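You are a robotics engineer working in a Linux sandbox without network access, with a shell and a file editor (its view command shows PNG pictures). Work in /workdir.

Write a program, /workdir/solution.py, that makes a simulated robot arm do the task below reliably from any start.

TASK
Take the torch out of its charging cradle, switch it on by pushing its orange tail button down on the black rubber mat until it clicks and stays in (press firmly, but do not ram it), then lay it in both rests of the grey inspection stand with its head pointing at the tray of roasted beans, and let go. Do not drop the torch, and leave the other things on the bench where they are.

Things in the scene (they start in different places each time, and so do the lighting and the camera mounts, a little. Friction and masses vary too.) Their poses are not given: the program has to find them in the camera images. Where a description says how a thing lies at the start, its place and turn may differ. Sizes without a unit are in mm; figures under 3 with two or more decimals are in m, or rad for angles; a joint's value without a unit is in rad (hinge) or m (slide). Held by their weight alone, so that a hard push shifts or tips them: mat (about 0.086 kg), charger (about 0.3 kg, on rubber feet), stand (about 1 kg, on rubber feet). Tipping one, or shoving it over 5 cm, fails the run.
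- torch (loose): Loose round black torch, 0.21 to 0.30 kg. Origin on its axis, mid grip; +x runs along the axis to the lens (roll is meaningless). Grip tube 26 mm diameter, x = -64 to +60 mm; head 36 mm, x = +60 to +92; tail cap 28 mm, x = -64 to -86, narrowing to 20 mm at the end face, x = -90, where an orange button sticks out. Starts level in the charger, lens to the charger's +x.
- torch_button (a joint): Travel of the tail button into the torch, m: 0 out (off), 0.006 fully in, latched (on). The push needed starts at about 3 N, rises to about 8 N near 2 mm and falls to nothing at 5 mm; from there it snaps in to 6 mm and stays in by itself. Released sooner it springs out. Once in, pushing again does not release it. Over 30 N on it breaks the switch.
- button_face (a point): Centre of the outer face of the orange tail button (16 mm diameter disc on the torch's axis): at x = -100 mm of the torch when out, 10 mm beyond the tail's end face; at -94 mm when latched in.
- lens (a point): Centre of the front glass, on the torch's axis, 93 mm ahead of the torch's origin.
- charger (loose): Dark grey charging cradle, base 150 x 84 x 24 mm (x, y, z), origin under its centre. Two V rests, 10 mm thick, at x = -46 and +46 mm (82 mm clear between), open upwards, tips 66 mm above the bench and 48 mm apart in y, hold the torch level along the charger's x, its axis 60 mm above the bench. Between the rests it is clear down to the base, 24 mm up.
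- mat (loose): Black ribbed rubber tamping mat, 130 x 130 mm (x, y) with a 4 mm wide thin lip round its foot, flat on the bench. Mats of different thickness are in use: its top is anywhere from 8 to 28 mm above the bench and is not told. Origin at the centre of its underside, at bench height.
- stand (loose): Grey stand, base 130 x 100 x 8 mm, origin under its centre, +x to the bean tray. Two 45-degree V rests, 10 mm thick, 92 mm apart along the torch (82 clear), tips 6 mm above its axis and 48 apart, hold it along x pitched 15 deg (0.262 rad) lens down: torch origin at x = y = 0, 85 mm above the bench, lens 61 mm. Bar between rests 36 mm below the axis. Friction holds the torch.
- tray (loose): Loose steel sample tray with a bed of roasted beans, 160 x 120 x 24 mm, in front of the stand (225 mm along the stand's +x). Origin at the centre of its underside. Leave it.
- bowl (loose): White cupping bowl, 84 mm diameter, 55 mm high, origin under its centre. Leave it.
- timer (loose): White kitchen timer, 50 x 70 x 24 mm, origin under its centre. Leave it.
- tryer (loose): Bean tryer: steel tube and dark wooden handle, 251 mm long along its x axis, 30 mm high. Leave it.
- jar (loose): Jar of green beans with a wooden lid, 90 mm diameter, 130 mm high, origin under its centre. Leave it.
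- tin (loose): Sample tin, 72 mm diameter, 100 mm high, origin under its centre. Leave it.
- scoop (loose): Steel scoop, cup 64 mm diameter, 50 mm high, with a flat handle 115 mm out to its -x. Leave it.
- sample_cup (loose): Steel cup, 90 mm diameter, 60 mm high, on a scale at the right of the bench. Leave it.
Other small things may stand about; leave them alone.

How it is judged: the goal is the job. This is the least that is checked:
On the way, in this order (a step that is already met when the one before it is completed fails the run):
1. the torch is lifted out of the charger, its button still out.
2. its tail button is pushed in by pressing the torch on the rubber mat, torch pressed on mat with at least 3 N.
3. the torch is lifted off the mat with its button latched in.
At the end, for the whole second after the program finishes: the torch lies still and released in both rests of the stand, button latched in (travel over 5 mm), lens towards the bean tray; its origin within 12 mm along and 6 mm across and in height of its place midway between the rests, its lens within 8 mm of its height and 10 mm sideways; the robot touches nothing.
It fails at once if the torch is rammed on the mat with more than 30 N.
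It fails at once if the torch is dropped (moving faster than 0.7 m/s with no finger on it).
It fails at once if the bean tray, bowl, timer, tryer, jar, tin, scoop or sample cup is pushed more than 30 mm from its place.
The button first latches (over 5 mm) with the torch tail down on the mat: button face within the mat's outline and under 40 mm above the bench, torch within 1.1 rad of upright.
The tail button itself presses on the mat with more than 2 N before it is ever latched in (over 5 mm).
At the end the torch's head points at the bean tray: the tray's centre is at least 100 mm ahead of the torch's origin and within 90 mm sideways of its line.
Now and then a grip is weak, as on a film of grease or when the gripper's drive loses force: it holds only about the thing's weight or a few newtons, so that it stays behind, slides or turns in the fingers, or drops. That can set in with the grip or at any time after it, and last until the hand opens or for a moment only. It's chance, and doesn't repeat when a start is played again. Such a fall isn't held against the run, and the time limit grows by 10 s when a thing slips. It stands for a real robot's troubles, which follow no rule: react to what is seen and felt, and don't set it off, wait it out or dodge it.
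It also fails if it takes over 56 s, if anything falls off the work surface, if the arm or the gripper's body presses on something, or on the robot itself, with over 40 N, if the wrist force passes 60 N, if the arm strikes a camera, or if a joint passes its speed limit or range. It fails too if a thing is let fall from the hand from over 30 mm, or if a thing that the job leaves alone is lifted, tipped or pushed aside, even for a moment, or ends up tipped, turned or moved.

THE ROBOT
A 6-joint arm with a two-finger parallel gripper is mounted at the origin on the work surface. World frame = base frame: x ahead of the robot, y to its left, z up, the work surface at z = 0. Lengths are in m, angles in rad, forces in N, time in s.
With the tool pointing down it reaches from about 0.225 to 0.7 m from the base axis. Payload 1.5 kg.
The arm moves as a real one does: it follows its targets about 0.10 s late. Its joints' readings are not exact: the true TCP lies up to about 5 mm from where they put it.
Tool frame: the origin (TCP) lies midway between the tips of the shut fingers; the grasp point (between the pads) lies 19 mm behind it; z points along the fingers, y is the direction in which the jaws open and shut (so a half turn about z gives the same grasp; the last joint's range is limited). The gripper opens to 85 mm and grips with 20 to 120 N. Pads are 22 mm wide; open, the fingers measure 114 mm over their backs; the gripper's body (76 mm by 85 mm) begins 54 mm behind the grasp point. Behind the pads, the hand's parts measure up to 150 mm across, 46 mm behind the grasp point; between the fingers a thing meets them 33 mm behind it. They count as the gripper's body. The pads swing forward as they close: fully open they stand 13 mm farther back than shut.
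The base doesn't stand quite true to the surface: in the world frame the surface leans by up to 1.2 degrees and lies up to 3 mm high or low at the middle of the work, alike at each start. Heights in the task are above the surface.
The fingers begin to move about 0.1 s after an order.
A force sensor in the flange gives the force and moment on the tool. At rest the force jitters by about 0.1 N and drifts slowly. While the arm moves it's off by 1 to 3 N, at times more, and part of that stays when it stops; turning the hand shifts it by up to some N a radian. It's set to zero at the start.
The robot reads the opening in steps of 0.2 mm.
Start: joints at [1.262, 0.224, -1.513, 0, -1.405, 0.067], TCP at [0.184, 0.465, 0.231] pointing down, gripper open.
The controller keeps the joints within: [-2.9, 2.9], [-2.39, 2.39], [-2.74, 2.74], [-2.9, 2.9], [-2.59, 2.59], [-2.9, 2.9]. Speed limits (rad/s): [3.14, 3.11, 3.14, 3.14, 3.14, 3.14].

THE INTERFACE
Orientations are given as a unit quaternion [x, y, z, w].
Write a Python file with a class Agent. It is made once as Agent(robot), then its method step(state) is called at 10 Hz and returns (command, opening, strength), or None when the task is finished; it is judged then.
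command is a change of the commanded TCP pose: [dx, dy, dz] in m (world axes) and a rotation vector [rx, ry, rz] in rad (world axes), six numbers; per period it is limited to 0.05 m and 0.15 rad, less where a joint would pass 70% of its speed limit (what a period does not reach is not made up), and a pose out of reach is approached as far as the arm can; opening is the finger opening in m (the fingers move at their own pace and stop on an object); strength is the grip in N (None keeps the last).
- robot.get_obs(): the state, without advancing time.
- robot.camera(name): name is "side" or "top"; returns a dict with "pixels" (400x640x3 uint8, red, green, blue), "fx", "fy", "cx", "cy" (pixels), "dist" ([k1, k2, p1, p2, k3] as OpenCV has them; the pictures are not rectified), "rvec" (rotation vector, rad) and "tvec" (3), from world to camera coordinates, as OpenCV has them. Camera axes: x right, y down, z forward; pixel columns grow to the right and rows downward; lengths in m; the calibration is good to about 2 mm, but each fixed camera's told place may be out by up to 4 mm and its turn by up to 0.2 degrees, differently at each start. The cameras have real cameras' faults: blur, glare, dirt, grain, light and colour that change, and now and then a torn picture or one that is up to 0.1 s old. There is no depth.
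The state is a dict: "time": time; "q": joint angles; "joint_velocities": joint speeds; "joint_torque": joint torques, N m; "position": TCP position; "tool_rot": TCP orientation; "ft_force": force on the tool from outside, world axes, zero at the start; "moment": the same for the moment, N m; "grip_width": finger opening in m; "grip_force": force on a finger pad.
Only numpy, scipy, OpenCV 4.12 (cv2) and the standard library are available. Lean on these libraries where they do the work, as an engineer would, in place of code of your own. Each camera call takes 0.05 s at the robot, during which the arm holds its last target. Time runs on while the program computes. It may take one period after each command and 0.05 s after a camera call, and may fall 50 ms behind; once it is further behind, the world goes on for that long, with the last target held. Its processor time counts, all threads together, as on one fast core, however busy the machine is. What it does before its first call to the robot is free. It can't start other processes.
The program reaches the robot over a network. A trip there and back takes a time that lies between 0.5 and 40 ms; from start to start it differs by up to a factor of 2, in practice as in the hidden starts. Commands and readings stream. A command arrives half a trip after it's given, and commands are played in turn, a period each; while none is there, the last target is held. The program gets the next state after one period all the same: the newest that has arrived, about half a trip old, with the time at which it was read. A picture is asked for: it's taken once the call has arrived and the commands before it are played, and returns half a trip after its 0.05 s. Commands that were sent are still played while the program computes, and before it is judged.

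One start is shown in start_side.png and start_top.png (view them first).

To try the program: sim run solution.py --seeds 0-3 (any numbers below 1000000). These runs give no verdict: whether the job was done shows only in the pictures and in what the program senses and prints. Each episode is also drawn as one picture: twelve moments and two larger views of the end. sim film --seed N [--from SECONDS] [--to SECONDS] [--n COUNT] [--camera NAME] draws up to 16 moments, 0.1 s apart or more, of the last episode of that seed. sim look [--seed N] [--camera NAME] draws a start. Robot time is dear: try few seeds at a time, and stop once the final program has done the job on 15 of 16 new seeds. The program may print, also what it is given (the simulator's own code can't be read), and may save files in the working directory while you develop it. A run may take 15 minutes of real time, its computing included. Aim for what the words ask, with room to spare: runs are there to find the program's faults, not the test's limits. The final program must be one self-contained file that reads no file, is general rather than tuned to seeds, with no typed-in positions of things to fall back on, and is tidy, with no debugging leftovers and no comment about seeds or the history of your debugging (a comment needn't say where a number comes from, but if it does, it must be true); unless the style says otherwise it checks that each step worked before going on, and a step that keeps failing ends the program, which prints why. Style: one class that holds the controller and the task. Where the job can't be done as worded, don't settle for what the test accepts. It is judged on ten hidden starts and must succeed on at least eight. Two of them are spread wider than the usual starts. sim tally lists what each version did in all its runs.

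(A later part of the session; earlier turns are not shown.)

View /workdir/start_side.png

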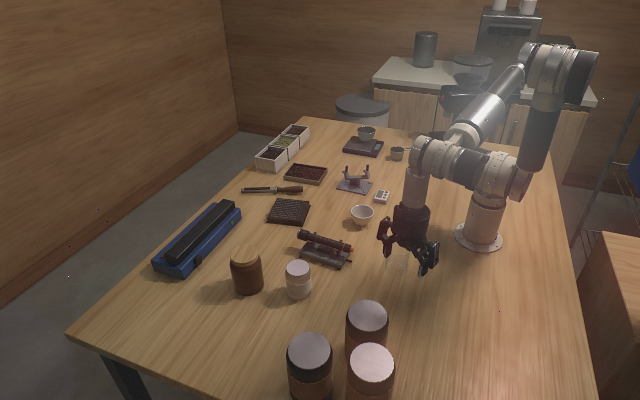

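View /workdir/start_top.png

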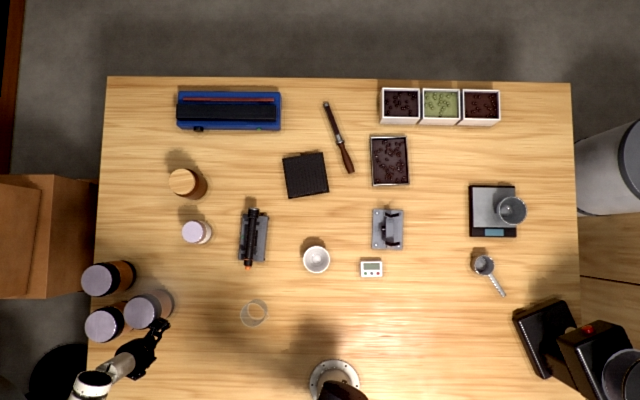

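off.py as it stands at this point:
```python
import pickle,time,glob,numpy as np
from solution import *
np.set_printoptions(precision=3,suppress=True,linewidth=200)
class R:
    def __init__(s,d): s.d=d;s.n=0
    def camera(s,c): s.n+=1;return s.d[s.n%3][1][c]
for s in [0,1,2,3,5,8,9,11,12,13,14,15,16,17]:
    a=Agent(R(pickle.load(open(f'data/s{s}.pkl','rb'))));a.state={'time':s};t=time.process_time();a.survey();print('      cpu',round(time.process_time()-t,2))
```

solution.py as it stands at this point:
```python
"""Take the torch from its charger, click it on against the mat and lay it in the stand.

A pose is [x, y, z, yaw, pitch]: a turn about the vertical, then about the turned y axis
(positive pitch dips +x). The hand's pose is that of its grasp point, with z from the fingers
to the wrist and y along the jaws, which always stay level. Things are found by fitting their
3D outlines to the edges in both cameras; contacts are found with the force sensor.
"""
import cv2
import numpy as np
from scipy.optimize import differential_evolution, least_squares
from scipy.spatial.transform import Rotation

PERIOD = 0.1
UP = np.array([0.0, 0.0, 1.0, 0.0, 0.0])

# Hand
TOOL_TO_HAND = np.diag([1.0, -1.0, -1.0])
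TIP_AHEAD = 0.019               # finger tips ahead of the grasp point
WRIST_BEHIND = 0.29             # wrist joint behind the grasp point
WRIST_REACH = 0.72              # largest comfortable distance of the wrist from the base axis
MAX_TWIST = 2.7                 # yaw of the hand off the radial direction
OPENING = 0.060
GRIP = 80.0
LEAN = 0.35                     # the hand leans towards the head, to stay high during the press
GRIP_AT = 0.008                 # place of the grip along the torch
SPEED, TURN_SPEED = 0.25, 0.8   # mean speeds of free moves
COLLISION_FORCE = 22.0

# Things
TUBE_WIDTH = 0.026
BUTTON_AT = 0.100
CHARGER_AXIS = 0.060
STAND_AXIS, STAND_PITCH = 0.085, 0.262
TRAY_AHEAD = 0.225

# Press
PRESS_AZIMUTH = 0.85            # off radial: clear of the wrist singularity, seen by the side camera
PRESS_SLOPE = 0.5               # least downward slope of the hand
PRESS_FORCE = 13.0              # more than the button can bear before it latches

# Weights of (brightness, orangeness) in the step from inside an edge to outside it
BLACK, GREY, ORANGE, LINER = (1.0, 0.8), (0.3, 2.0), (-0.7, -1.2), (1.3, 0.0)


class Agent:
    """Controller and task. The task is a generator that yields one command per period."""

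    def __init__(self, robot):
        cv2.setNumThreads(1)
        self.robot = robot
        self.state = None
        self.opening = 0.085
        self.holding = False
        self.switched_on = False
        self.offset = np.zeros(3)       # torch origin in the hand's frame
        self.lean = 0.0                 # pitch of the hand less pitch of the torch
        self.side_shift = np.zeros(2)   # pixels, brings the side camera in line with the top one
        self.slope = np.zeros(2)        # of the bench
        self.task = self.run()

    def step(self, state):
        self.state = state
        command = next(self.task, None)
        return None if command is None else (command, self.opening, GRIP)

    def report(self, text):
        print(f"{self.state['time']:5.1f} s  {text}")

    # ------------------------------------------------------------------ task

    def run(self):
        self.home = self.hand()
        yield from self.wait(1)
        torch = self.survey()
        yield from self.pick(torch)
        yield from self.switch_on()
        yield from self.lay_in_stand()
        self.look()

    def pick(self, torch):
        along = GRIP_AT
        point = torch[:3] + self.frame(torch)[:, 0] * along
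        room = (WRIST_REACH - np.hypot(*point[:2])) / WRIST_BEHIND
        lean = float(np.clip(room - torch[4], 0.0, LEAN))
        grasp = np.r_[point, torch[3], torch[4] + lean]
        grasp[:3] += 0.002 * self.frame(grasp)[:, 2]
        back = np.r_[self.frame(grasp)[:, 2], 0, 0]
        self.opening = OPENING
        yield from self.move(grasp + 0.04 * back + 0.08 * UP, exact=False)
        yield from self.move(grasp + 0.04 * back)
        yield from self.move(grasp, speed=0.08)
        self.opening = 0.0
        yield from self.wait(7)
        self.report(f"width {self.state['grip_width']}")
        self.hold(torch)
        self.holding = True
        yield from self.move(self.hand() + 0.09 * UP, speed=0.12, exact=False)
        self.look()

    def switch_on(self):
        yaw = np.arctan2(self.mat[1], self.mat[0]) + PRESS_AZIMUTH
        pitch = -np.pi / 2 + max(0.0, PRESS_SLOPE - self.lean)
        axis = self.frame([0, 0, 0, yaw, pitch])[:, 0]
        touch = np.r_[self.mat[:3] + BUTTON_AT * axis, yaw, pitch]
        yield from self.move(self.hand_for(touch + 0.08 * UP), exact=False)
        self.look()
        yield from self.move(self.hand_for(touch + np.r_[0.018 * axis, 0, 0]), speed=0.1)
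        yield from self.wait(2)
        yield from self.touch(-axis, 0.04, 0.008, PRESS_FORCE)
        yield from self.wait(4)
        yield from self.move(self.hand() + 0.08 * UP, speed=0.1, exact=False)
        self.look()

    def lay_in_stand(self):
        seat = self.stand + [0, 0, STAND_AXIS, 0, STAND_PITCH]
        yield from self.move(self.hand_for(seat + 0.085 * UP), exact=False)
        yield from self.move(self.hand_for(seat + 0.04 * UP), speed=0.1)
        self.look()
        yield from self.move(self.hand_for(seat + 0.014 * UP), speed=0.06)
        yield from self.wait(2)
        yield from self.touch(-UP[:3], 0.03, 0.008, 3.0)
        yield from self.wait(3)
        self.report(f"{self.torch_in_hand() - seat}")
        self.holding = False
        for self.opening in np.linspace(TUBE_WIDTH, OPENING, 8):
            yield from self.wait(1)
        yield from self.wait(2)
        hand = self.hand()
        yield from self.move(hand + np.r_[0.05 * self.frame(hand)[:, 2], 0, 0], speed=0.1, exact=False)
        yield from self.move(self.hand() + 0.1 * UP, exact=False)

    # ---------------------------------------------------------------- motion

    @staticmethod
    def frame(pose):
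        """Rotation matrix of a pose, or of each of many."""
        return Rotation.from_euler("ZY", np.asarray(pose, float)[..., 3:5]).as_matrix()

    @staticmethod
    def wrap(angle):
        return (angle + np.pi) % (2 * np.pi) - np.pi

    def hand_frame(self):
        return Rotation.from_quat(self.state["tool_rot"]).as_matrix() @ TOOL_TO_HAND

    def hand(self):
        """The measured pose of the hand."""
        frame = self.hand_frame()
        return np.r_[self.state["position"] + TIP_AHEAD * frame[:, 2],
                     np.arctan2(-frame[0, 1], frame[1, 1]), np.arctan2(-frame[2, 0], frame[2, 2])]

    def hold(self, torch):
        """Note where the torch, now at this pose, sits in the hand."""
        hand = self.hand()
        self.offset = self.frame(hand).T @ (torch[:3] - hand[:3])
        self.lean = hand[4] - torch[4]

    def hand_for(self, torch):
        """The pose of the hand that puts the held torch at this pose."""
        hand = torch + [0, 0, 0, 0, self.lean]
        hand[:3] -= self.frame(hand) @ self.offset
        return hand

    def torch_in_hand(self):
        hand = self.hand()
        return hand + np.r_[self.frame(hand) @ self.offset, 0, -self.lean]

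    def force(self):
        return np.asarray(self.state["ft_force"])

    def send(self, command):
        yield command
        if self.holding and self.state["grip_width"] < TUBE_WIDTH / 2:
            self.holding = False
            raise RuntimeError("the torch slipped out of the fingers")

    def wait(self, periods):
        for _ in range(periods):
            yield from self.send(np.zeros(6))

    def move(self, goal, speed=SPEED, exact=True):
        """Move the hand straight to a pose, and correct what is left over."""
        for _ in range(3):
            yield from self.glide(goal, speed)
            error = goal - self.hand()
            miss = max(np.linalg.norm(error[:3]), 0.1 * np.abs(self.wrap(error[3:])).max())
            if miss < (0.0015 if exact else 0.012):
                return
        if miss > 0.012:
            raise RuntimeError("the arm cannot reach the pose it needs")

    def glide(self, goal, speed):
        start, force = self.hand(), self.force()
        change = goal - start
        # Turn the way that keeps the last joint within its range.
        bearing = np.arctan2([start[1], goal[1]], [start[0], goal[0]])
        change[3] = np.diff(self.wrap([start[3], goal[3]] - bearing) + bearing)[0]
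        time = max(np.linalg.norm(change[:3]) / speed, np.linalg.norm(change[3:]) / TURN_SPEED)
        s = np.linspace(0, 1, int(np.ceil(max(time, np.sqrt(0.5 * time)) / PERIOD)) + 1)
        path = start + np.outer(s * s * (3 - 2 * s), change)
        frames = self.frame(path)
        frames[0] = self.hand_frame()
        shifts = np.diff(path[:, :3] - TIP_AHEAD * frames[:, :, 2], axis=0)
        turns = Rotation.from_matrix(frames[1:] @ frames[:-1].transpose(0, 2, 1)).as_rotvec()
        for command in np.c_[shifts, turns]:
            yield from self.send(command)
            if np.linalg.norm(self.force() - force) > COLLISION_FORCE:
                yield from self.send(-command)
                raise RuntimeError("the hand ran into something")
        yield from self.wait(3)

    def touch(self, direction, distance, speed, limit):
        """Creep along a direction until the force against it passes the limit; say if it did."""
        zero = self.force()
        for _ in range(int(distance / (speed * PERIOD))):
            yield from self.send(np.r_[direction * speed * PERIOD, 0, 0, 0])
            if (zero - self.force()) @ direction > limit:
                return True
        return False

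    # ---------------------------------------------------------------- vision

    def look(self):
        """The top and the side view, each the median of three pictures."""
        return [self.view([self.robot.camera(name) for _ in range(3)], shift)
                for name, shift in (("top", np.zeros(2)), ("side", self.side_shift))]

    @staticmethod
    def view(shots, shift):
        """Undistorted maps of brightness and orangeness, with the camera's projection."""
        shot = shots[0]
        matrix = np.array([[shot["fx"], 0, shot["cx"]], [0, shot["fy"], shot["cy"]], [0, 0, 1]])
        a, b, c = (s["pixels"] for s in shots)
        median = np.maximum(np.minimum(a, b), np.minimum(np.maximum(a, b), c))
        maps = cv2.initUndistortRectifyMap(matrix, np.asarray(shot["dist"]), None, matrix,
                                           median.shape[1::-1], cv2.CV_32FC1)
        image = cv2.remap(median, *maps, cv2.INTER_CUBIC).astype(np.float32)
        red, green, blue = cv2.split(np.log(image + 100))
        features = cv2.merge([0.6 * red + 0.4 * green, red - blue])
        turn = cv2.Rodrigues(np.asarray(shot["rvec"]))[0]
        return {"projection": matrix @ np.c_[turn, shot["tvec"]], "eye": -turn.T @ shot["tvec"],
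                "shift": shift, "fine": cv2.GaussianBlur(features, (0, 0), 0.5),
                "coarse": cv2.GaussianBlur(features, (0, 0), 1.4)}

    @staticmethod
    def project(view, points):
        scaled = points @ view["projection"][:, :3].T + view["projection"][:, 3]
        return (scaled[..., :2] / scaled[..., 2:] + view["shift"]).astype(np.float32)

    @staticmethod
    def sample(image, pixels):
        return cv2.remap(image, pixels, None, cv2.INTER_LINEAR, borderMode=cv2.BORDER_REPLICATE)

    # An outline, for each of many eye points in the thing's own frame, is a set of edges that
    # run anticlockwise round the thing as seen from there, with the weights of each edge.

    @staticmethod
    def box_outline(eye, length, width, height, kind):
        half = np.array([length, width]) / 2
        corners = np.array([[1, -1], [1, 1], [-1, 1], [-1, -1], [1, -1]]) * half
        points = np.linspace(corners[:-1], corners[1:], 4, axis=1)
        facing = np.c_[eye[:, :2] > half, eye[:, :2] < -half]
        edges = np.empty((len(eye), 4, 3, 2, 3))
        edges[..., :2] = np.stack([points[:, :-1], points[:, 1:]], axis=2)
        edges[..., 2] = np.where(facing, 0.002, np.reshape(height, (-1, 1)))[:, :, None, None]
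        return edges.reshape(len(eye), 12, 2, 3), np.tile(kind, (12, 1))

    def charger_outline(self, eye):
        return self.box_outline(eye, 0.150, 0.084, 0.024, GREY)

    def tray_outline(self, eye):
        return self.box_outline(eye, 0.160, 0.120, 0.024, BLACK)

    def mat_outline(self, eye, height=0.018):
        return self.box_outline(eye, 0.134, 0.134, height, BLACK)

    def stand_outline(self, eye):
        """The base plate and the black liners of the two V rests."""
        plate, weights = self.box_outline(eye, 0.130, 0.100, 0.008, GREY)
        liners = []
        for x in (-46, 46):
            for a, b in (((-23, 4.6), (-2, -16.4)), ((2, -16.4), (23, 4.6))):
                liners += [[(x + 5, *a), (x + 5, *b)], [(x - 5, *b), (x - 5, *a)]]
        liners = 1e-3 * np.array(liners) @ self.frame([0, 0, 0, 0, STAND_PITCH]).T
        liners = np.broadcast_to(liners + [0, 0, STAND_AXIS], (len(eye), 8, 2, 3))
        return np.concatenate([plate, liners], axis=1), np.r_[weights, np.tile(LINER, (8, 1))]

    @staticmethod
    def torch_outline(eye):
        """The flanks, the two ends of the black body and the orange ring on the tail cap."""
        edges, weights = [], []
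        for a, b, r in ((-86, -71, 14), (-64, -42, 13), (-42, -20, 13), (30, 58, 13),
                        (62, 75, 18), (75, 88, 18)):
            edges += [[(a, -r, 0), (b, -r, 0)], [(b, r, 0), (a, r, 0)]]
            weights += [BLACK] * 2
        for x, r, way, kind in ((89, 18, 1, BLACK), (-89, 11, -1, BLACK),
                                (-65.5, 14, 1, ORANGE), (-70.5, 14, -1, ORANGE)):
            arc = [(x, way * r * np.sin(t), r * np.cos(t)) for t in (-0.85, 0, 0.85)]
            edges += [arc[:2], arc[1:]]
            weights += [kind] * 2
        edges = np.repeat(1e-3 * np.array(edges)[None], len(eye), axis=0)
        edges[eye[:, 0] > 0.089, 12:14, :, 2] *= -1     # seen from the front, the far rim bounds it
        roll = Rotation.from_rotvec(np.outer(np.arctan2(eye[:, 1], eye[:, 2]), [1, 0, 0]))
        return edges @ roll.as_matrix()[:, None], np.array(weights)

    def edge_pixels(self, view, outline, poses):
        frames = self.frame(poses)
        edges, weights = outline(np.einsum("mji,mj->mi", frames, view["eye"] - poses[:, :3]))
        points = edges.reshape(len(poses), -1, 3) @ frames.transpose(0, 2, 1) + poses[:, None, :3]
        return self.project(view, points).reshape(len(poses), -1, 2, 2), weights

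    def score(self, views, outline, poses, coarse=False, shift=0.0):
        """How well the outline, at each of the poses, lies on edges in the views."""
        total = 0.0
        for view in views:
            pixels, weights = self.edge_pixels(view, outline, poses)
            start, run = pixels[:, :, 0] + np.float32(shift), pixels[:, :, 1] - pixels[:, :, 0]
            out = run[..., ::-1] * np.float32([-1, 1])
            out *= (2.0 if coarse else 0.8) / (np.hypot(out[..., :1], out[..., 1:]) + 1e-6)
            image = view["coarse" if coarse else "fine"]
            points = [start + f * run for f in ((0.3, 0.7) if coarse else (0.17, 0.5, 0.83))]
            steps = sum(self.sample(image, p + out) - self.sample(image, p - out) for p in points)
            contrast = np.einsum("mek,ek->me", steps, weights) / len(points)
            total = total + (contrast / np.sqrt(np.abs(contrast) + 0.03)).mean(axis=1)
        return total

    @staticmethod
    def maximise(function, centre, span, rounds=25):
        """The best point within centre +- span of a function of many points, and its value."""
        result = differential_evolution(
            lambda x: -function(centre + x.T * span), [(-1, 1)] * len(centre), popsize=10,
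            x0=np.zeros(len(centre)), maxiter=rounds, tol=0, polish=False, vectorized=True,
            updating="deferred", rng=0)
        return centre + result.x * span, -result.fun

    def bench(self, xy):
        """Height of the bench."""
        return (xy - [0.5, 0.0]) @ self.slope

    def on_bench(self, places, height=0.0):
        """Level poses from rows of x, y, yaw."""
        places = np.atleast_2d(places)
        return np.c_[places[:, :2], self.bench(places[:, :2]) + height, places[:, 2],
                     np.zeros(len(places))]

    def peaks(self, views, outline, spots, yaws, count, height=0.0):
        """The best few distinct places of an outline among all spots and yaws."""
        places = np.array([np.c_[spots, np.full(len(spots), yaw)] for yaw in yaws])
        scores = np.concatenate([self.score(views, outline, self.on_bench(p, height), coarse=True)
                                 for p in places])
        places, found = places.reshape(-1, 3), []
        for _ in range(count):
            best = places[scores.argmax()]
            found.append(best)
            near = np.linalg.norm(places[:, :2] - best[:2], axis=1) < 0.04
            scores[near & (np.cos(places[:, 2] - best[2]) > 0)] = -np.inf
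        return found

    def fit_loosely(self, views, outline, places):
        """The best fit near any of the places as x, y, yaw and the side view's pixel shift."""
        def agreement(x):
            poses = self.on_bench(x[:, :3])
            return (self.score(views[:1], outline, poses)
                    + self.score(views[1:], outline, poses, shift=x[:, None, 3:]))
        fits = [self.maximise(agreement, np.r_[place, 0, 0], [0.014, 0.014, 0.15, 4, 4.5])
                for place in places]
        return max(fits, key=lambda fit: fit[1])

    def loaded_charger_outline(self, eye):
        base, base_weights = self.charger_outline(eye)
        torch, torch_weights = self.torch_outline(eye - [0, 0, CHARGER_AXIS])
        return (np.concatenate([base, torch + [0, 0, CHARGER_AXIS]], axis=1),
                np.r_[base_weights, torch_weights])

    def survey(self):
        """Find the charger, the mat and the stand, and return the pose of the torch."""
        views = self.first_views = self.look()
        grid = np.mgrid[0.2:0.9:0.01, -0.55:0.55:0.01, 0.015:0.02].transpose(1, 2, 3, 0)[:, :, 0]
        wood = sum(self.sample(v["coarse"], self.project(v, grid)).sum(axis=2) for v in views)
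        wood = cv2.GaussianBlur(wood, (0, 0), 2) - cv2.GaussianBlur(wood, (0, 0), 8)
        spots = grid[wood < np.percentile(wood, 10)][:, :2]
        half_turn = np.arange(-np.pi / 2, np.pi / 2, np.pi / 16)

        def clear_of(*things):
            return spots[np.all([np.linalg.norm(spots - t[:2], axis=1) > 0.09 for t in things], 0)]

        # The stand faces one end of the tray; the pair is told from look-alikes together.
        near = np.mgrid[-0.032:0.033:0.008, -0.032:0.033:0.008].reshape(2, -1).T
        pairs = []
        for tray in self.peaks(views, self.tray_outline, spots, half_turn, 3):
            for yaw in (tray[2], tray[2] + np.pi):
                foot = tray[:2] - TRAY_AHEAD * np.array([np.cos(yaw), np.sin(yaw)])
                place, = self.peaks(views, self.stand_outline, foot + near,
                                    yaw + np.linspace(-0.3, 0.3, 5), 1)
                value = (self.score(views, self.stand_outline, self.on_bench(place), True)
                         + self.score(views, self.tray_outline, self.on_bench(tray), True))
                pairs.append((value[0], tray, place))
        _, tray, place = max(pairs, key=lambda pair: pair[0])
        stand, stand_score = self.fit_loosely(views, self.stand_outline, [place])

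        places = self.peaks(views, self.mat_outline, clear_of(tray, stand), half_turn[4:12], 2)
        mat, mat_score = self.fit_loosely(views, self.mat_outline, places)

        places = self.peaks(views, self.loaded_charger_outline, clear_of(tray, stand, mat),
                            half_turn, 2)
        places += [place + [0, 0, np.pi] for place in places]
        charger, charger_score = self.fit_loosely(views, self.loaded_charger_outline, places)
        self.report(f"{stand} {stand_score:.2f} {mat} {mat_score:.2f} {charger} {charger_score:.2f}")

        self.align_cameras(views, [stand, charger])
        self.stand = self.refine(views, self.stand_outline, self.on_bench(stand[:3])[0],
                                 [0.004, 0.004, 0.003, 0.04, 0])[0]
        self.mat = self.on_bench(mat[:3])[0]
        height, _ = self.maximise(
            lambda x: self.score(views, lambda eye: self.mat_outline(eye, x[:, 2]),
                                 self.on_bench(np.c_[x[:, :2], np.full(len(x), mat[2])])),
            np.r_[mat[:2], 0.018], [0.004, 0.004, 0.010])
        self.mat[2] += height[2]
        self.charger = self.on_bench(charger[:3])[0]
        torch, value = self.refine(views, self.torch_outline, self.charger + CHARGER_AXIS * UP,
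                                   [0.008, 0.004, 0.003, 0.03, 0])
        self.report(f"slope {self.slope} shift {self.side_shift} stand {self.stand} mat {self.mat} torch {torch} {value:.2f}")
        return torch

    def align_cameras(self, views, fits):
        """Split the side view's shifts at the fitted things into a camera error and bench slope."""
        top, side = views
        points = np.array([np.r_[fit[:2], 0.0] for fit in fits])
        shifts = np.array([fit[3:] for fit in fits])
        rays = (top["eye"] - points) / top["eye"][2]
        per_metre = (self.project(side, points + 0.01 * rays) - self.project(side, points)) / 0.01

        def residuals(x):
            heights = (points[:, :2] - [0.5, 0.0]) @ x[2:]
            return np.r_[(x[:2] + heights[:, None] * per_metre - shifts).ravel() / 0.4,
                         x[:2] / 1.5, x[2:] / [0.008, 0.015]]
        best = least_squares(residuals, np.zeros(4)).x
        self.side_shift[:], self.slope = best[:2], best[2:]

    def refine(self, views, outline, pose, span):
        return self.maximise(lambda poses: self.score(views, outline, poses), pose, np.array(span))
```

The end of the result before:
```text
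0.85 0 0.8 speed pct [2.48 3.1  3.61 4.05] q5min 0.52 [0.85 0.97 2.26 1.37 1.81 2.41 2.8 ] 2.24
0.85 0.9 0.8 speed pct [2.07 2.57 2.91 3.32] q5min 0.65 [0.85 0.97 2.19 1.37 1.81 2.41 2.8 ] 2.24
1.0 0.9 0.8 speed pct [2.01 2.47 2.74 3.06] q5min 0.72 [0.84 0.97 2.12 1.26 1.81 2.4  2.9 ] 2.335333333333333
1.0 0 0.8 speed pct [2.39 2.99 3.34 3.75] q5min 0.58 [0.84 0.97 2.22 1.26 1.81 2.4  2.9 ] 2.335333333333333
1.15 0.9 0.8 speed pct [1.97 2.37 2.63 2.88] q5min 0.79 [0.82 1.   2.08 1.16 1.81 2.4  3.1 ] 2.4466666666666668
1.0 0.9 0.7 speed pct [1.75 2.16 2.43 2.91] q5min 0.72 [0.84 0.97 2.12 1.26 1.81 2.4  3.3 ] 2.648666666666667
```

```bash
cd /workdir; cat > edit.py <<'E'
s=open('solution.py').read()
def between(a,b,new):
    global s
    i=s.index(a);j=s.index(b,i) if b else len(s)
    s=s[:i]+new+s[j:]
between('PERIOD = 0.1','class Agent','''PERIOD = 0.1
MAX_TRIES = 5
UP = np.array([0.0, 0.0, 1.0, 0.0, 0.0])

# Arm and hand
TOOL_TO_HAND = np.diag([1.0, -1.0, -1.0])
TIP_AHEAD = 0.019               # finger tips ahead of the grasp point
WRIST_BEHIND = 0.29             # wrist joint behind the grasp point
WRIST_REACH = 0.72              # largest comfortable distance of the wrist from the base axis
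MAX_TWIST = 2.75                # yaw of the hand off the radial direction
SPEED, TURN_SPEED = 0.25, 0.8   # mean speeds of free moves
CREEP = 0.010                   # speed while feeling for a contact
CARRY_HEIGHT = 0.15
COLLISION_FORCE = 25.0

# Grip
OPENING, GRIP = 0.055, 80.0
LEAN = 0.35                     # the hand leans towards the head, to stay high during the press
GRIP_AT = 0.006                 # place of the grip along the torch
FINGER_ROOM = 0.018             # how far from midway between two rests the fingers may be

# Things
TUBE_WIDTH = 0.026
BUTTON_AT = 0.100
CHARGER_AXIS = 0.060
STAND_AXIS, STAND_PITCH = 0.085, 0.262
TRAY_AHEAD = 0.225

# Press
PRESS_AZIMUTH = 0.95            # off radial: clear of the wrist's singularity, in the side view
PRESS_SLOPE = 0.5               # downward slope of the hand, to clear the things beside the mat
PRESS_TILT = 0.3                # most the torch is tilted to get that slope
PRESS_FORCE = 13.0              # more than the button bears before it latches
PRESS_STROKE = 0.016            # the button's travel and the arm's give, with some to spare

# Weights of (brightness, orangeness) in the step from inside an edge to outside it
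BLACK, GREY, ORANGE, LINER = (1.0, 0.8), (0.3, 2.0), (-0.7, -1.2), (1.3, 0.0)


''')
between('    def run(self):','    # ---------------------------------------------------------------- motion','''    def run(self):
        """Do the job; after a step that fails, get a fresh grip on the torch and carry on."""
        self.home = self.hand()
        for _ in range(MAX_TRIES):
            try:
                if self.stand is None:
                    yield from self.wait(1)
                    torch = self.survey()
                else:
                    if self.holding:
                        yield from self.put_back()
                    torch = yield from self.find_torch()
                if not (self.switched_on and self.is_seated(torch)):
                    yield from self.pick(torch)
                    if not self.switched_on:
                        yield from self.switch_on()
                    yield from self.lay_in_stand()
                self.report("done: the torch is on and lies in the stand")
                return
            except RuntimeError as trouble:
                self.report(trouble)
        self.report(f"giving up after {MAX_TRIES} tries")

    def pick(self, torch):
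        """Grip the tube of the torch from above and lift it."""
        axis = self.frame(torch)[:, 0]
        along, cradled = GRIP_AT, False
        for seat in (self.charger, self.stand):
            if np.linalg.norm(seat[:3] - torch[:3]) < 0.05 and torch[2] > seat[2] - 0.015:
                middle = (seat[:3] - torch[:3]) @ axis
                along, cradled = np.clip(along, middle - FINGER_ROOM, middle + FINGER_ROOM), True
        lean = min(self.most_pitch(torch) - torch[4], self.most_pitch(self.stand) - STAND_PITCH)
        bearing = np.arctan2(torch[1], torch[0])
        yaw = bearing + np.clip(self.wrap(torch[3] - bearing), -MAX_TWIST, MAX_TWIST)
        grasp = np.r_[torch[:3] + along * axis, yaw, torch[4] + np.clip(lean, 0.0, LEAN)]
        back = np.r_[self.frame(grasp)[:, 2], 0, 0]
        grasp += (0.002 if cradled else 0.004) * back

        self.opening = OPENING
        above = grasp + 0.04 * back
        yield from self.move(self.raised(above, CARRY_HEIGHT + 0.03), exact=False)
        yield from self.move(above, speed=0.15)
        if cradled:
            yield from self.move(grasp, speed=0.08)
        else:
            yield from self.move(grasp + 0.016 * UP, speed=0.05)
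            if (yield from self.touch(-UP[:3], 0.016, 4.0)):
                yield from self.move(self.hand() + 0.005 * UP, exact=False)
        yield from self.close_fingers()
        self.hold(np.r_[torch[:3], yaw, torch[4]])
        yield from self.move(self.raised(self.hand(), CARRY_HEIGHT), speed=0.12, exact=False)
        self.report("the torch is lifted")

    def switch_on(self):
        """Stand the torch on the mat and push until the button has bottomed out."""
        yaw = np.arctan2(self.mat[1], self.mat[0]) + PRESS_AZIMUTH
        pitch = -np.pi / 2 + np.clip(PRESS_SLOPE - self.lean, 0.0, PRESS_TILT)
        axis = np.r_[self.frame([0, 0, 0, yaw, pitch])[:, 0], 0, 0]
        contact = np.r_[self.mat[:3], yaw, pitch] + BUTTON_AT * axis
        yield from self.move(self.hand_for(contact + 0.085 * UP), exact=False)
        if self.check_grip() > 0.015:
            raise RuntimeError("the torch has shifted too far in the fingers to be pressed")
        yield from self.move(self.hand_for(contact + 0.020 * axis), speed=0.1)
        yield from self.wait(1)

        zero = self.force()
        touched = yield from self.touch(-axis[:3], 0.045, 2.0, zero)
        pressed = touched and (yield from self.touch(-axis[:3], PRESS_STROKE, PRESS_FORCE, zero))
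        yield from self.wait(2)
        force = (self.force() - zero) @ axis[:3]
        depth = (contact - self.torch_in_hand())[:3] @ axis[:3]
        self.switched_on = pressed and depth > -0.012
        self.report(f"pressed with {force:.1f} N, {1e3 * depth:.1f} mm past the expected contact")
        yield from self.move(self.hand_for(contact + 0.085 * UP), speed=0.12, exact=False)
        if not self.switched_on:
            raise RuntimeError("the press did not latch the button")

    def lay_in_stand(self):
        yield from self.lay_down(self.stand, 0.0)
        if not self.is_seated((yield from self.find_torch())):
            raise RuntimeError("the torch does not lie right in the stand")

    def put_back(self):
        """Lay the torch in the charger, off centre if need be, so it can be gripped anew."""
        yield from self.lay_down(self.charger, 0.033)

    def lay_down(self, seat, leeway):
        """Lower the torch into a pair of rests, up to leeway along from the seat, and let go."""
        def target():
            shift = np.clip(self.grip_place(), -FINGER_ROOM, FINGER_ROOM) - self.grip_place()
            return seat + np.r_[np.clip(shift, -leeway, leeway) * self.frame(seat)[:, 0], 0, 0]

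        def hand_above(height):
            hand = self.hand_for(target() + height * UP)
            hand[4] = min(hand[4], self.most_pitch(hand) + 0.15)
            return hand

        yield from self.move(self.raised(self.hand(), CARRY_HEIGHT), speed=0.12, exact=False)
        yield from self.move(hand_above(0.085), exact=False)
        if self.check_grip() > 0.015:
            yield from self.move(hand_above(0.085), exact=False)
        yield from self.move(hand_above(0.04), speed=0.1, exact=False)
        self.check_grip()
        if not leeway and (abs(self.grip_place()) > FINGER_ROOM + 0.006
                           or abs(hand_above(0)[4] - self.lean - seat[4]) > 0.05):
            raise RuntimeError("the torch sits too badly in the fingers to fit the stand")
        yield from self.move(hand_above(0.015), speed=0.06)
        yield from self.wait(1)
        if not (yield from self.touch(-UP[:3], 0.03, 3.0)):
            self.report("no firm contact with the rests")
        yield from self.wait(2)
        yield from self.open_fingers()

    def find_torch(self):
        """Get the arm out of the way and return the pose of the torch, wherever it lies."""
        hand = self.hand()
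        self.opening = OPENING
        if hand[2] < CARRY_HEIGHT:
            yield from self.move(self.raised(hand, hand[2] + 0.07), speed=0.15, exact=False)
        bearing = np.arctan2(hand[1], hand[0])
        aside = np.array([0.27 * np.cos(bearing), 0.27 * np.sin(bearing), 0.27, bearing, 0.0])
        for pose in (aside, self.home):
            yield from self.move(pose, speed=0.3, exact=False)
            torch = self.search(self.look())
            if torch is not None:
                return torch
        raise RuntimeError("the torch is nowhere to be seen")

    def is_seated(self, torch):
        along, across, height = self.frame(self.stand).T @ (torch - self.stand)[:3]
        turn = np.abs(self.wrap(torch - self.stand)[3:]).max()
        self.report(f"torch from its place in the stand: {1e3 * along:.1f} mm along, "
                    f"{1e3 * across:.1f} across, {1e3 * height:.1f} up, {turn:.2f} rad")
        return abs(along) < 0.009 and abs(across) < 0.006 and abs(height) < 0.006 and turn < 0.09

    # ------------------------------------------------------------------ grip

    def close_fingers(self):
        self.opening = 0.0
        yield from self.wait(6)
        width = self.state["grip_width"]
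        if not TUBE_WIDTH - 0.008 < width < TUBE_WIDTH + 0.012:
            yield from self.open_fingers()
            raise RuntimeError(f"the fingers closed to {1e3 * width:.0f} mm, not on the torch")
        self.holding = True

    def open_fingers(self):
        """Open slowly, so that the torch settles between the pads."""
        self.holding = False
        for opening in np.linspace(self.state["grip_width"] + 0.002, OPENING, 6):
            self.opening = opening
            yield from self.wait(1)
        yield from self.wait(2)

    def hold(self, torch):
        """Note where the torch, now at this pose, sits in the hand."""
        hand = self.hand()
        self.offset = self.frame(hand).T @ (torch[:3] - hand[:3])
        self.lean = hand[4] - torch[4]

    def hand_for(self, torch):
        """The pose of the hand that puts the held torch at this pose."""
        hand = torch + [0, 0, 0, 0, self.lean]
        hand[:3] -= self.frame(hand) @ self.offset
        return hand

    def torch_in_hand(self):
        hand = self.hand()
        return hand + np.r_[self.frame(hand) @ self.offset, 0, -self.lean]

    def grip_place(self):
        """Where along the torch the fingers are."""
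        return -(self.frame([0, 0, 0, 0, self.lean]) @ self.offset)[0]

    def check_grip(self):
        """Look at the held torch; if it has slid or turned, note that and return by how much."""
        views, hand, before = self.look(), self.hand(), self.torch_in_hand()
        believed = self.frame(before).T @ (hand[:3] - before[:3])

        def poses(grips):
            """From rows of the grasp point in the torch's frame and the lean."""
            torch = hand - np.outer(grips[:, 3], [0, 0, 0, 0, 1])
            torch[:, :3] -= np.einsum("mij,mj->mi", self.frame(torch), grips[:, :3])
            return torch

        def fit(grip, span):
            return self.maximise(lambda x: self.score(views, self.torch_outline, poses(x)),
                                 grip, span, rounds=15)

        _, as_believed = fit(np.r_[believed, self.lean], [0.003, 0.003, 0.003, 0.02])
        grips = np.mgrid[-0.07:0.06:0.004, :1, -0.008:0.017:0.008, -0.9:0.95:0.05].reshape(4, -1).T
        grips[:, 1] = believed[1]
        scores = self.score(views, self.torch_outline, poses(grips), coarse=True)
        grip, value = max((fit(grip, [0.006, 0.003, 0.006, 0.06])
                           for grip in grips[np.argsort(scores)[-3:]]), key=lambda f: f[1])
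        self.report(f"DBG grip {grip - np.r_[believed, self.lean]} {value:.2f} vs {as_believed:.2f}")
        if value < as_believed + 0.08:
            return 0.0
        torch = poses(grip[None])[0]
        self.hold(torch)
        slide, turn = np.linalg.norm(grip[:3] - believed), abs(torch[4] - before[4])
        self.report(f"the torch has slid {1e3 * slide:.0f} mm and turned {turn:.2f} rad in the hand")
        return max(slide, BUTTON_AT * turn)

''')
between('    def hold(self, torch):\n        """Note where the torch, now at this pose, sits in the hand."""\n        hand = self.hand()\n        self.offset = self.frame(hand).T @ (torch[:3] - hand[:3])\n        self.lean = hand[4] - torch[4]\n\n    def hand_for(self, torch):\n        """The pose of the hand that puts the held torch at this pose."""\n        hand = torch + [0, 0, 0, 0, self.lean]\n        hand[:3] -= self.frame(hand) @ self.offset\n        return hand\n\n    def torch_in_hand(self):\n        hand = self.hand()\n        return hand + np.r_[self.frame(hand) @ self.offset, 0, -self.lean]\n\n    def force','    # ---------------------------------------------------------------- vision','''    @staticmethod
    def raised(pose, height):
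        return pose + max(0.0, height - pose[2]) * UP

    @staticmethod
    def most_pitch(pose):
        """How far the hand may lean outwards at this place with the wrist still in reach."""
        return (WRIST_REACH - np.hypot(*pose[:2])) / WRIST_BEHIND

    def force(self):
        return np.asarray(self.state["ft_force"])

    def send(self, command):
        yield command
        if self.holding and self.state["grip_width"] < TUBE_WIDTH / 2:
            self.holding = False
            raise RuntimeError("the torch slipped out of the fingers")

    def wait(self, periods):
        for _ in range(periods):
            yield from self.send(np.zeros(6))

    def move(self, goal, speed=SPEED, exact=True):
        """Move the hand to a pose, and again for what is left over."""
        def miss():
            error = goal - self.hand()
            return max(np.linalg.norm(error[:3]), 0.15 * np.abs(self.wrap(error[3:])).max())

        for _ in range(3 - exact):
            if miss() < (0.002 if exact else 0.004):
                return
            yield from self.glide(goal, speed)
            if not exact and miss() < 0.012:
                return
        if miss() > 0.012:
            raise RuntimeError("the arm cannot reach the pose it needs")

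    def glide(self, goal, speed):
        """One smooth straight move from the measured pose, stopped by a collision."""
        start = self.hand()
        limit = max(COLLISION_FORCE, np.linalg.norm(self.force()) + 8.0)
        change = goal - start
        # Turn the way that keeps the last joint within its range.
        bearing = np.arctan2([start[1], goal[1]], [start[0], goal[0]])
        change[3] = np.diff(self.wrap([start[3], goal[3]] - bearing) + bearing)[0]
        time = max(np.linalg.norm(change[:3]) / speed, np.linalg.norm(change[3:]) / TURN_SPEED)
        s = np.linspace(0, 1, int(np.ceil(max(time, np.sqrt(0.5 * time)) / PERIOD)) + 1)
        s = s * s * (3 - 2 * s)
        path = start + np.outer(s, change)
        # Yaw mostly while the fingers point down, which keeps the wrist joints slow.
        path[:, 3] -= 0.9 * np.clip(change[4], -1, 1) * s * (1 - s) * change[3]
        frames = self.frame(path)
        frames[0] = self.hand_frame()
        shifts = np.diff(path[:, :3] - TIP_AHEAD * frames[:, :, 2], axis=0)
        turns = Rotation.from_matrix(frames[1:] @ frames[:-1].transpose(0, 2, 1)).as_rotvec()
        commands = np.c_[shifts, turns]
        for count, command in enumerate(commands, 1):
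            yield from self.send(command)
            if np.linalg.norm(self.force()) > limit:
                for done in commands[:count][::-1][:3]:
                    yield from self.send(-done)
                yield from self.wait(3)
                raise RuntimeError("the hand ran into something")
        yield from self.wait(3)

    def touch(self, direction, distance, limit, zero=None):
        """Creep along a direction until the force against it passes the limit; say if it did."""
        zero = self.force() if zero is None else zero
        for _ in range(round(distance / (CREEP * PERIOD))):
            yield from self.send(np.r_[direction * CREEP * PERIOD, 0, 0, 0])
            if (zero - self.force()) @ direction > limit:
                return True
        return False

''')
s=s.replace('''        self.task = self.run()''','''        self.home = self.first_views = None
        self.charger = self.stand = None    # poses of a torch that lies in them
        self.mat = None                     # centre of its top
        self.task = self.run()''')
s=s.replace('''            raise RuntimeError("the torch slipped out of the fingers")''','''            yield from self.wait(3)
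            raise RuntimeError("the torch slipped out of the fingers")''')
s=s.replace('''        grid = np.mgrid[0.2:0.9:0.01, -0.55:0.55:0.01, 0.015:0.02].transpose(1, 2, 3, 0)[:, :, 0]
        wood = sum(self.sample(v["coarse"], self.project(v, grid)).sum(axis=2) for v in views)
        wood = cv2.GaussianBlur(wood, (0, 0), 2) - cv2.GaussianBlur(wood, (0, 0), 8)
        spots = grid[wood < np.percentile(wood, 10)][:, :2]
''','''        spots = self.spots(-sum(self.overhead(view).sum(axis=2) for view in views), 10)
''')
between('        self.report(f"{stand} {stand_score','    def align_cameras','''        for name, value in (("stand", stand_score), ("mat", mat_score), ("torch", charger_score)):
            if value < LEAST_MATCH:
                raise RuntimeError(f"the {name} cannot be made out")

        self.align_cameras(views, [stand, charger])
        stand, _ = self.refine(views, self.stand_outline, self.on_bench(stand[:3])[0],
                               [0.004, 0.004, 0.003, 0.04, 0])
        (x, y, thickness), _ = self.maximise(
            lambda x: self.score(views, lambda eye: self.mat_outline(eye, x[:, 2]),
                                 self.on_bench(np.c_[x[:, :2], np.full(len(x), mat[2])])),
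            np.r_[mat[:2], 0.018], [0.004, 0.004, 0.010])
        self.stand = stand + [0, 0, STAND_AXIS, 0, STAND_PITCH]
        self.mat = self.on_bench([x, y, 0], thickness)[0, :3]
        self.charger = self.on_bench(charger[:3], CHARGER_AXIS)[0]
        torch, _ = self.refine(views, self.torch_outline, self.charger,
                               [0.008, 0.004, 0.003, 0.03, 0])
        self.report(f"torch at {torch[:4].round(3)}, mat at {self.mat.round(3)}, "
                    f"stand at {stand[:4].round(3)}")
        return torch

    def search(self, views):
        """The pose of the loose torch, or None. Look-alikes that never moved do not count."""
        def fit(pose):
            return self.refine(views, self.torch_outline, pose, [0.012, 0.012, 0.012, 0.15, 0.2])

        def novelty(found):
            pose, value = found
            if np.linalg.norm(pose[:3] - self.charger[:3]) < 0.045:
                return value
            return value - self.score(self.first_views, self.torch_outline, pose[None])[0]

        fits = []
        for seat in (self.charger, self.stand):
            poses = seat + np.outer(np.arange(-0.04, 0.041, 0.004),
                                    np.r_[self.frame(seat)[:, 0], 0, 0])
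            fits.append(fit(poses[self.score(views, self.torch_outline, poses, True).argmax()]))
        if max(map(novelty, fits)) < SURE_MATCH:
            change = self.overhead(views[0]) - self.overhead(self.first_views[0])
            spots = self.spots(np.linalg.norm(change - np.median(change, (0, 1)), axis=2), 4)
            for height in (0.016, 0.04, 0.065):
                for place in self.peaks(views, self.torch_outline, spots,
                                        np.arange(-np.pi, np.pi, np.pi / 14), 3, height):
                    fits.append(fit(self.on_bench(place, height)[0]))
        best = max(fits, key=novelty)
        self.report(f"DBG search {best[0]} {np.array([(f[1], novelty(f)) for f in fits]).T}")
        return fit(best[0])[0] if novelty(best) > LEAST_NOVELTY else None

    def overhead(self, view):
        """The view as a map of the bench."""
        return self.sample(view["coarse"], self.project(view, BENCH_GRID))

    @staticmethod
    def spots(strength, percent):
        """The points of the bench at which a map stands out most from its surroundings."""
        strength = cv2.GaussianBlur(strength, (0, 0), 2) - cv2.GaussianBlur(strength, (0, 0), 8)
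        return BENCH_GRID[strength > np.percentile(strength, 100 - percent)][:, :2]

''')
s=s.replace('''# Weights of (b''','''# Vision
BENCH_GRID = np.mgrid[0.15:0.9:0.01, -0.55:0.55:0.01, 0.015:0.02][..., 0].transpose(1, 2, 0)
LEAST_MATCH, SURE_MATCH, LEAST_NOVELTY = 0.4, 0.65, 0.3     # outline scores, summed over the views
# Weights of (b''')
open('solution.py','w').write(s)
E
python3 edit.py; OMP_NUM_THREADS=1 python3 off.py; cat solution.py devtail.py > dev.py; sim run dev.py --seeds 1-4
```

```text
  0.0 s  torch at [ 0.414  0.312  0.067 -0.289], mat at [0.595 0.019 0.009], stand at [ 0.533 -0.217 -0.005  0.129]
      cpu 0.91
  1.0 s  torch at [ 0.565 -0.209  0.054  0.261], mat at [0.475 0.092 0.021], stand at [ 0.404  0.374  0.01  -0.049]
      cpu 0.7
  2.0 s  torch at [ 0.534  0.224  0.064 -0.257], mat at [0.688 0.064 0.015], stand at [ 0.512 -0.204 -0.004 -0.253]
      cpu 0.78
  3.0 s  torch at [ 0.442 -0.266  0.054  0.045], mat at [ 0.602 -0.059  0.016], stand at [ 0.413  0.241  0.005 -0.203]
      cpu 0.93
  5.0 s  torch at [ 0.458  0.328  0.067 -0.152], mat at [0.568 0.027 0.012], stand at [ 0.439 -0.317 -0.006  0.199]
      cpu 0.98
  8.0 s  torch at [0.431 0.273 0.066 0.173], mat at [ 0.569 -0.119  0.016], stand at [ 0.432 -0.295 -0.006 -0.076]
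      cpu 1.05
  9.0 s  torch at [0.507 0.185 0.063 0.237], mat at [0.589 0.024 0.009], stand at [ 0.403 -0.247 -0.005 -0.013]
      cpu 1.06
 11.0 s  torch at [ 0.586  0.241  0.065 -0.278], mat at [ 0.576 -0.006  0.008], stand at [ 0.49  -0.263 -0.006 -0.22 ]
      cpu 0.98
 12.0 s  torch at [ 0.498 -0.254  0.054 -0.201], mat at [ 0.592 -0.024  0.011], stand at [ 0.43   0.222  0.006 -0.221]
      cpu 1.06
 13.0 s  torch at [0.46  0.305 0.066 0.15 ], mat at [0.521 0.052 0.018], stand at [ 0.461 -0.162 -0.004  0.188]
      cpu 1.0
 14.0 s  torch at [0.589 0.199 0.065 0.112], mat at [ 0.551 -0.012  0.011], stand at [ 0.441 -0.177 -0.004 -0.039]
      cpu 1.05
 15.0 s  torch at [ 0.452  0.216  0.064 -0.27 ], mat at [0.597 0.018 0.011], stand at [ 0.408 -0.234 -0.004 -0.088]
      cpu 1.04
 16.0 s  torch at [ 0.572  0.16   0.062 -0.062], mat at [0.622 0.01  0.024], stand at [ 0.447 -0.261 -0.002  0.005]
      cpu 1.07
 17.0 s  torch at [ 0.546  0.276  0.066 -0.077], mat at [ 0.495 -0.042  0.013], stand at [ 0.374 -0.317 -0.007  0.06 ]
      cpu 1.08
seed 1: ran (27.86 s, 0.72 s of it while the program computed)
  peaks (forces smoothed over 0.04 s; joint_speed as a share of its limit): {'wrist_N': 15.84, 'joint_speed': 0.68}
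  printed:
      0.1 s  torch at [ 0.565 -0.209  0.054  0.261], mat at [0.475 0.092 0.021], stand at [ 0.404  0.374  0.01  -0.05 ]
      8.3 s  the torch is lifted
     10.7 s  DBG grip [ 0.0452  0.003  -0.0078 -1.1192] 0.29 vs 0.26
     14.3 s  pressed with 18.1 N, -1.7 mm past the expected contact
     18.2 s  DBG grip [-0.004  -0.0009 -0.0018  0.0202] 0.68 vs 0.68
     19.5 s  DBG grip [-0.0023 -0.0014 -0.0035  0.0153] 0.69 vs 0.69
     26.1 s  DBG search [ 0.4066  0.3733  0.093  -0.0601  0.2814] [[0.2893 1.0202]
     [0.2893 0.9795]]
     26.1 s  torch from its place in the stand: 3.0 mm along, -0.6 across, -1.1 up, 0.02 rad
     26.1 s  done: the torch is on and lies in the stand
    data/run1799216291810167492.pkl
seed 2: stopped at 56.00 s: out of time (56.0 s, 1.08 s of it while the program computed)
  peaks (forces smoothed over 0.04 s; joint_speed as a share of its limit): {'wrist_N': 10.53, 'joint_speed': 0.63}
  printed:
      0.1 s  torch at [ 0.534  0.224  0.064 -0.257], mat at [0.688 0.064 0.016], stand at [ 0.512 -0.204 -0.005 -0.257]
      6.4 s  the torch is lifted
      9.1 s  DBG grip [-0.001   0.0016 -0.0156  0.318 ] 0.44 vs 0.29
      9.1 s  the torch has slid 16 mm and turned 0.32 rad in the hand
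      9.1 s  the torch has shifted too far in the fingers to be pressed
     12.5 s  DBG grip [-0.0003 -0.0015  0.0135 -0.2991] 0.76 vs 0.43
     12.5 s  the torch has slid 14 mm and turned 0.30 rad in the hand
     14.5 s  DBG grip [-0.0015  0.0023  0.0081 -0.0594] 0.62 vs 0.53
     14.5 s  the torch has slid 9 mm and turned 0.06 rad in the hand
     20.9 s  DBG search [ 0.5316  0.2248  0.0627 -0.2502  0.0134] [[ 0.9352  0.2298]
     [ 0.9352 -0.0004]]
     26.7 s  the torch is lifted
     29.4 s  DBG grip [0.0204 0.0011 0.009  0.6219] 0.40 vs 0.25
     29.4 s  the torch has slid 22 mm and turned 0.62 rad in the hand
     29.4 s  the torch has shifted too far in the fingers to be pressed
     32.8 s  DBG grip [-0.0214 -0.0022 -0.0103 -0.6137] 0.75 vs 0.09
     32.8 s  the torch has slid 24 mm and turned 0.61 rad in the hand
     34.8 s  DBG grip [-0.0011  0.0001  0.0061 -0.0465] 0.65 vs 0.62
     40.9 s  DBG search [ 0.5335  0.2264  0.0635 -0.2487  0.0111] [[0.9129 0.2389]
     [0.9129 0.0022]]
     46.8 s  the torch is lifted
     49.5 s  DBG grip [ 0.0103  0.0019 -0.0123  0.1307] 0.44 vs 0.27
     49.5 s  the torch has slid 16 mm and turned 0.13 rad in the hand
     49.5 s  the torch has shifted too far in the fingers to be pressed
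     52.7 s  DBG grip [-0.0177 -0.0008  0.0057  0.0418] 0.52 vs 0.15
     52.7 s  the torch has slid 19 mm and turned 0.04 rad in the hand
     54.4 s  DBG grip [ 0.0065 -0.0029  0.0059 -0.1697] 0.68 vs 0.54
     54.4 s  the torch has slid 9 mm and turned 0.17 rad in the hand
seed 3: ran (28.12 s, 0.62 s of it while the program computed)
  peaks (forces smoothed over 0.04 s; joint_speed as a share of its limit): {'wrist_N': 15.43, 'joint_speed': 0.67}
  printed:
      0.1 s  torch at [ 0.442 -0.265  0.055  0.043], mat at [ 0.601 -0.059  0.016], stand at [ 0.413  0.241  0.005 -0.202]
      7.8 s  the torch is lifted
     10.2 s  DBG grip [-0.0737  0.0006 -0.0156  0.3474] 0.33 vs 0.41
     14.9 s  pressed with 18.0 N, 2.0 mm past the expected contact
     18.8 s  DBG grip [-0.0061  0.0029 -0.0026  0.0156] 0.62 vs 0.53
     18.8 s  the torch has slid 7 mm and turned 0.02 rad in the hand
     20.0 s  DBG grip [-0.0008  0.0014  0.0006  0.0068] 0.63 vs 0.63
     26.4 s  DBG search [ 0.411   0.2409  0.0902 -0.1995  0.2717] [[0.2496 1.0095]
     [0.2496 0.9839]]
     26.4 s  torch from its place in the stand: -1.6 mm along, -0.6 across, -0.2 up, 0.01 rad
     26.4 s  done: the torch is on and lies in the stand
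    data/run1799216291866061239.pkl
seed 4: stopped at 56.00 s: out of time (56.0 s, 1.24 s of it while the program computed)
  peaks (forces smoothed over 0.04 s; joint_speed as a share of its limit): {'wrist_N': 13.6, 'joint_speed': 0.68}
  printed:
      0.1 s  torch at [ 0.485  0.192  0.063 -0.247], mat at [ 0.604 -0.047  0.017], stand at [ 0.432 -0.183 -0.002 -0.19 ]
      6.6 s  the torch is lifted
      9.2 s  DBG grip [-0.0676  0.0022 -0.0152  0.2324] 0.34 vs 0.17
      9.2 s  the torch has slid 69 mm and turned 0.23 rad in the hand
      9.2 s  the torch has shifted too far in the fingers to be pressed
     12.5 s  DBG grip [-0.0057 -0.0017  0.0192 -0.8838] 0.39 vs 0.19
     12.5 s  the torch has slid 20 mm and turned 0.88 rad in the hand
     15.3 s  DBG grip [ 0.0992 -0.0027 -0.011   0.7094] 0.49 vs 0.13
     15.3 s  the torch has slid 100 mm and turned 0.71 rad in the hand
     21.8 s  DBG search [ 0.4978  0.1877  0.0631 -0.253   0.0328] [[0.9794 0.1908]
     [0.9794 0.0028]]
     27.4 s  the torch is lifted
     30.0 s  DBG grip [ 0.026  -0.0029  0.0167 -0.6463] 0.26 vs 0.11
     30.0 s  the torch has slid 31 mm and turned 0.65 rad in the hand
     30.0 s  the torch has shifted too far in the fingers to be pressed
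     33.2 s  DBG grip [-0.0243  0.0007 -0.0183  0.6538] 0.79 vs 0.28
     33.2 s  the torch has slid 30 mm and turned 0.65 rad in the hand
     35.7 s  DBG grip [-0.0035  0.003   0.0026  0.0148] 0.63 vs 0.63
     41.5 s  DBG search [ 0.4868  0.1906  0.0628 -0.2492  0.0122] [[0.9607 0.2428]
     [0.9607 0.0131]]
     47.2 s  the torch is lifted
     49.8 s  DBG grip [-0.0636  0.0005 -0.0152  0.2231] 0.29 vs 0.09
     49.8 s  the torch has slid 65 mm and turned 0.22 rad in the hand
     49.8 s  the torch has shifted too far in the fingers to be pressed
     53.1 s  DBG grip [-0.0107 -0.0023  0.0222 -0.8958] 0.40 vs 0.19
     53.1 s  the torch has slid 25 mm and turned 0.90 rad in the hand
seed 1 drawn, picture: /workdir/pics/film_20_1.png
seed 2 drawn, picture: /workdir/pics/film_20_2.png
seed 3 drawn, picture: /workdir/pics/film_20_3.png
seed 4 drawn, picture: /workdir/pics/film_20_4.png
4 run
```

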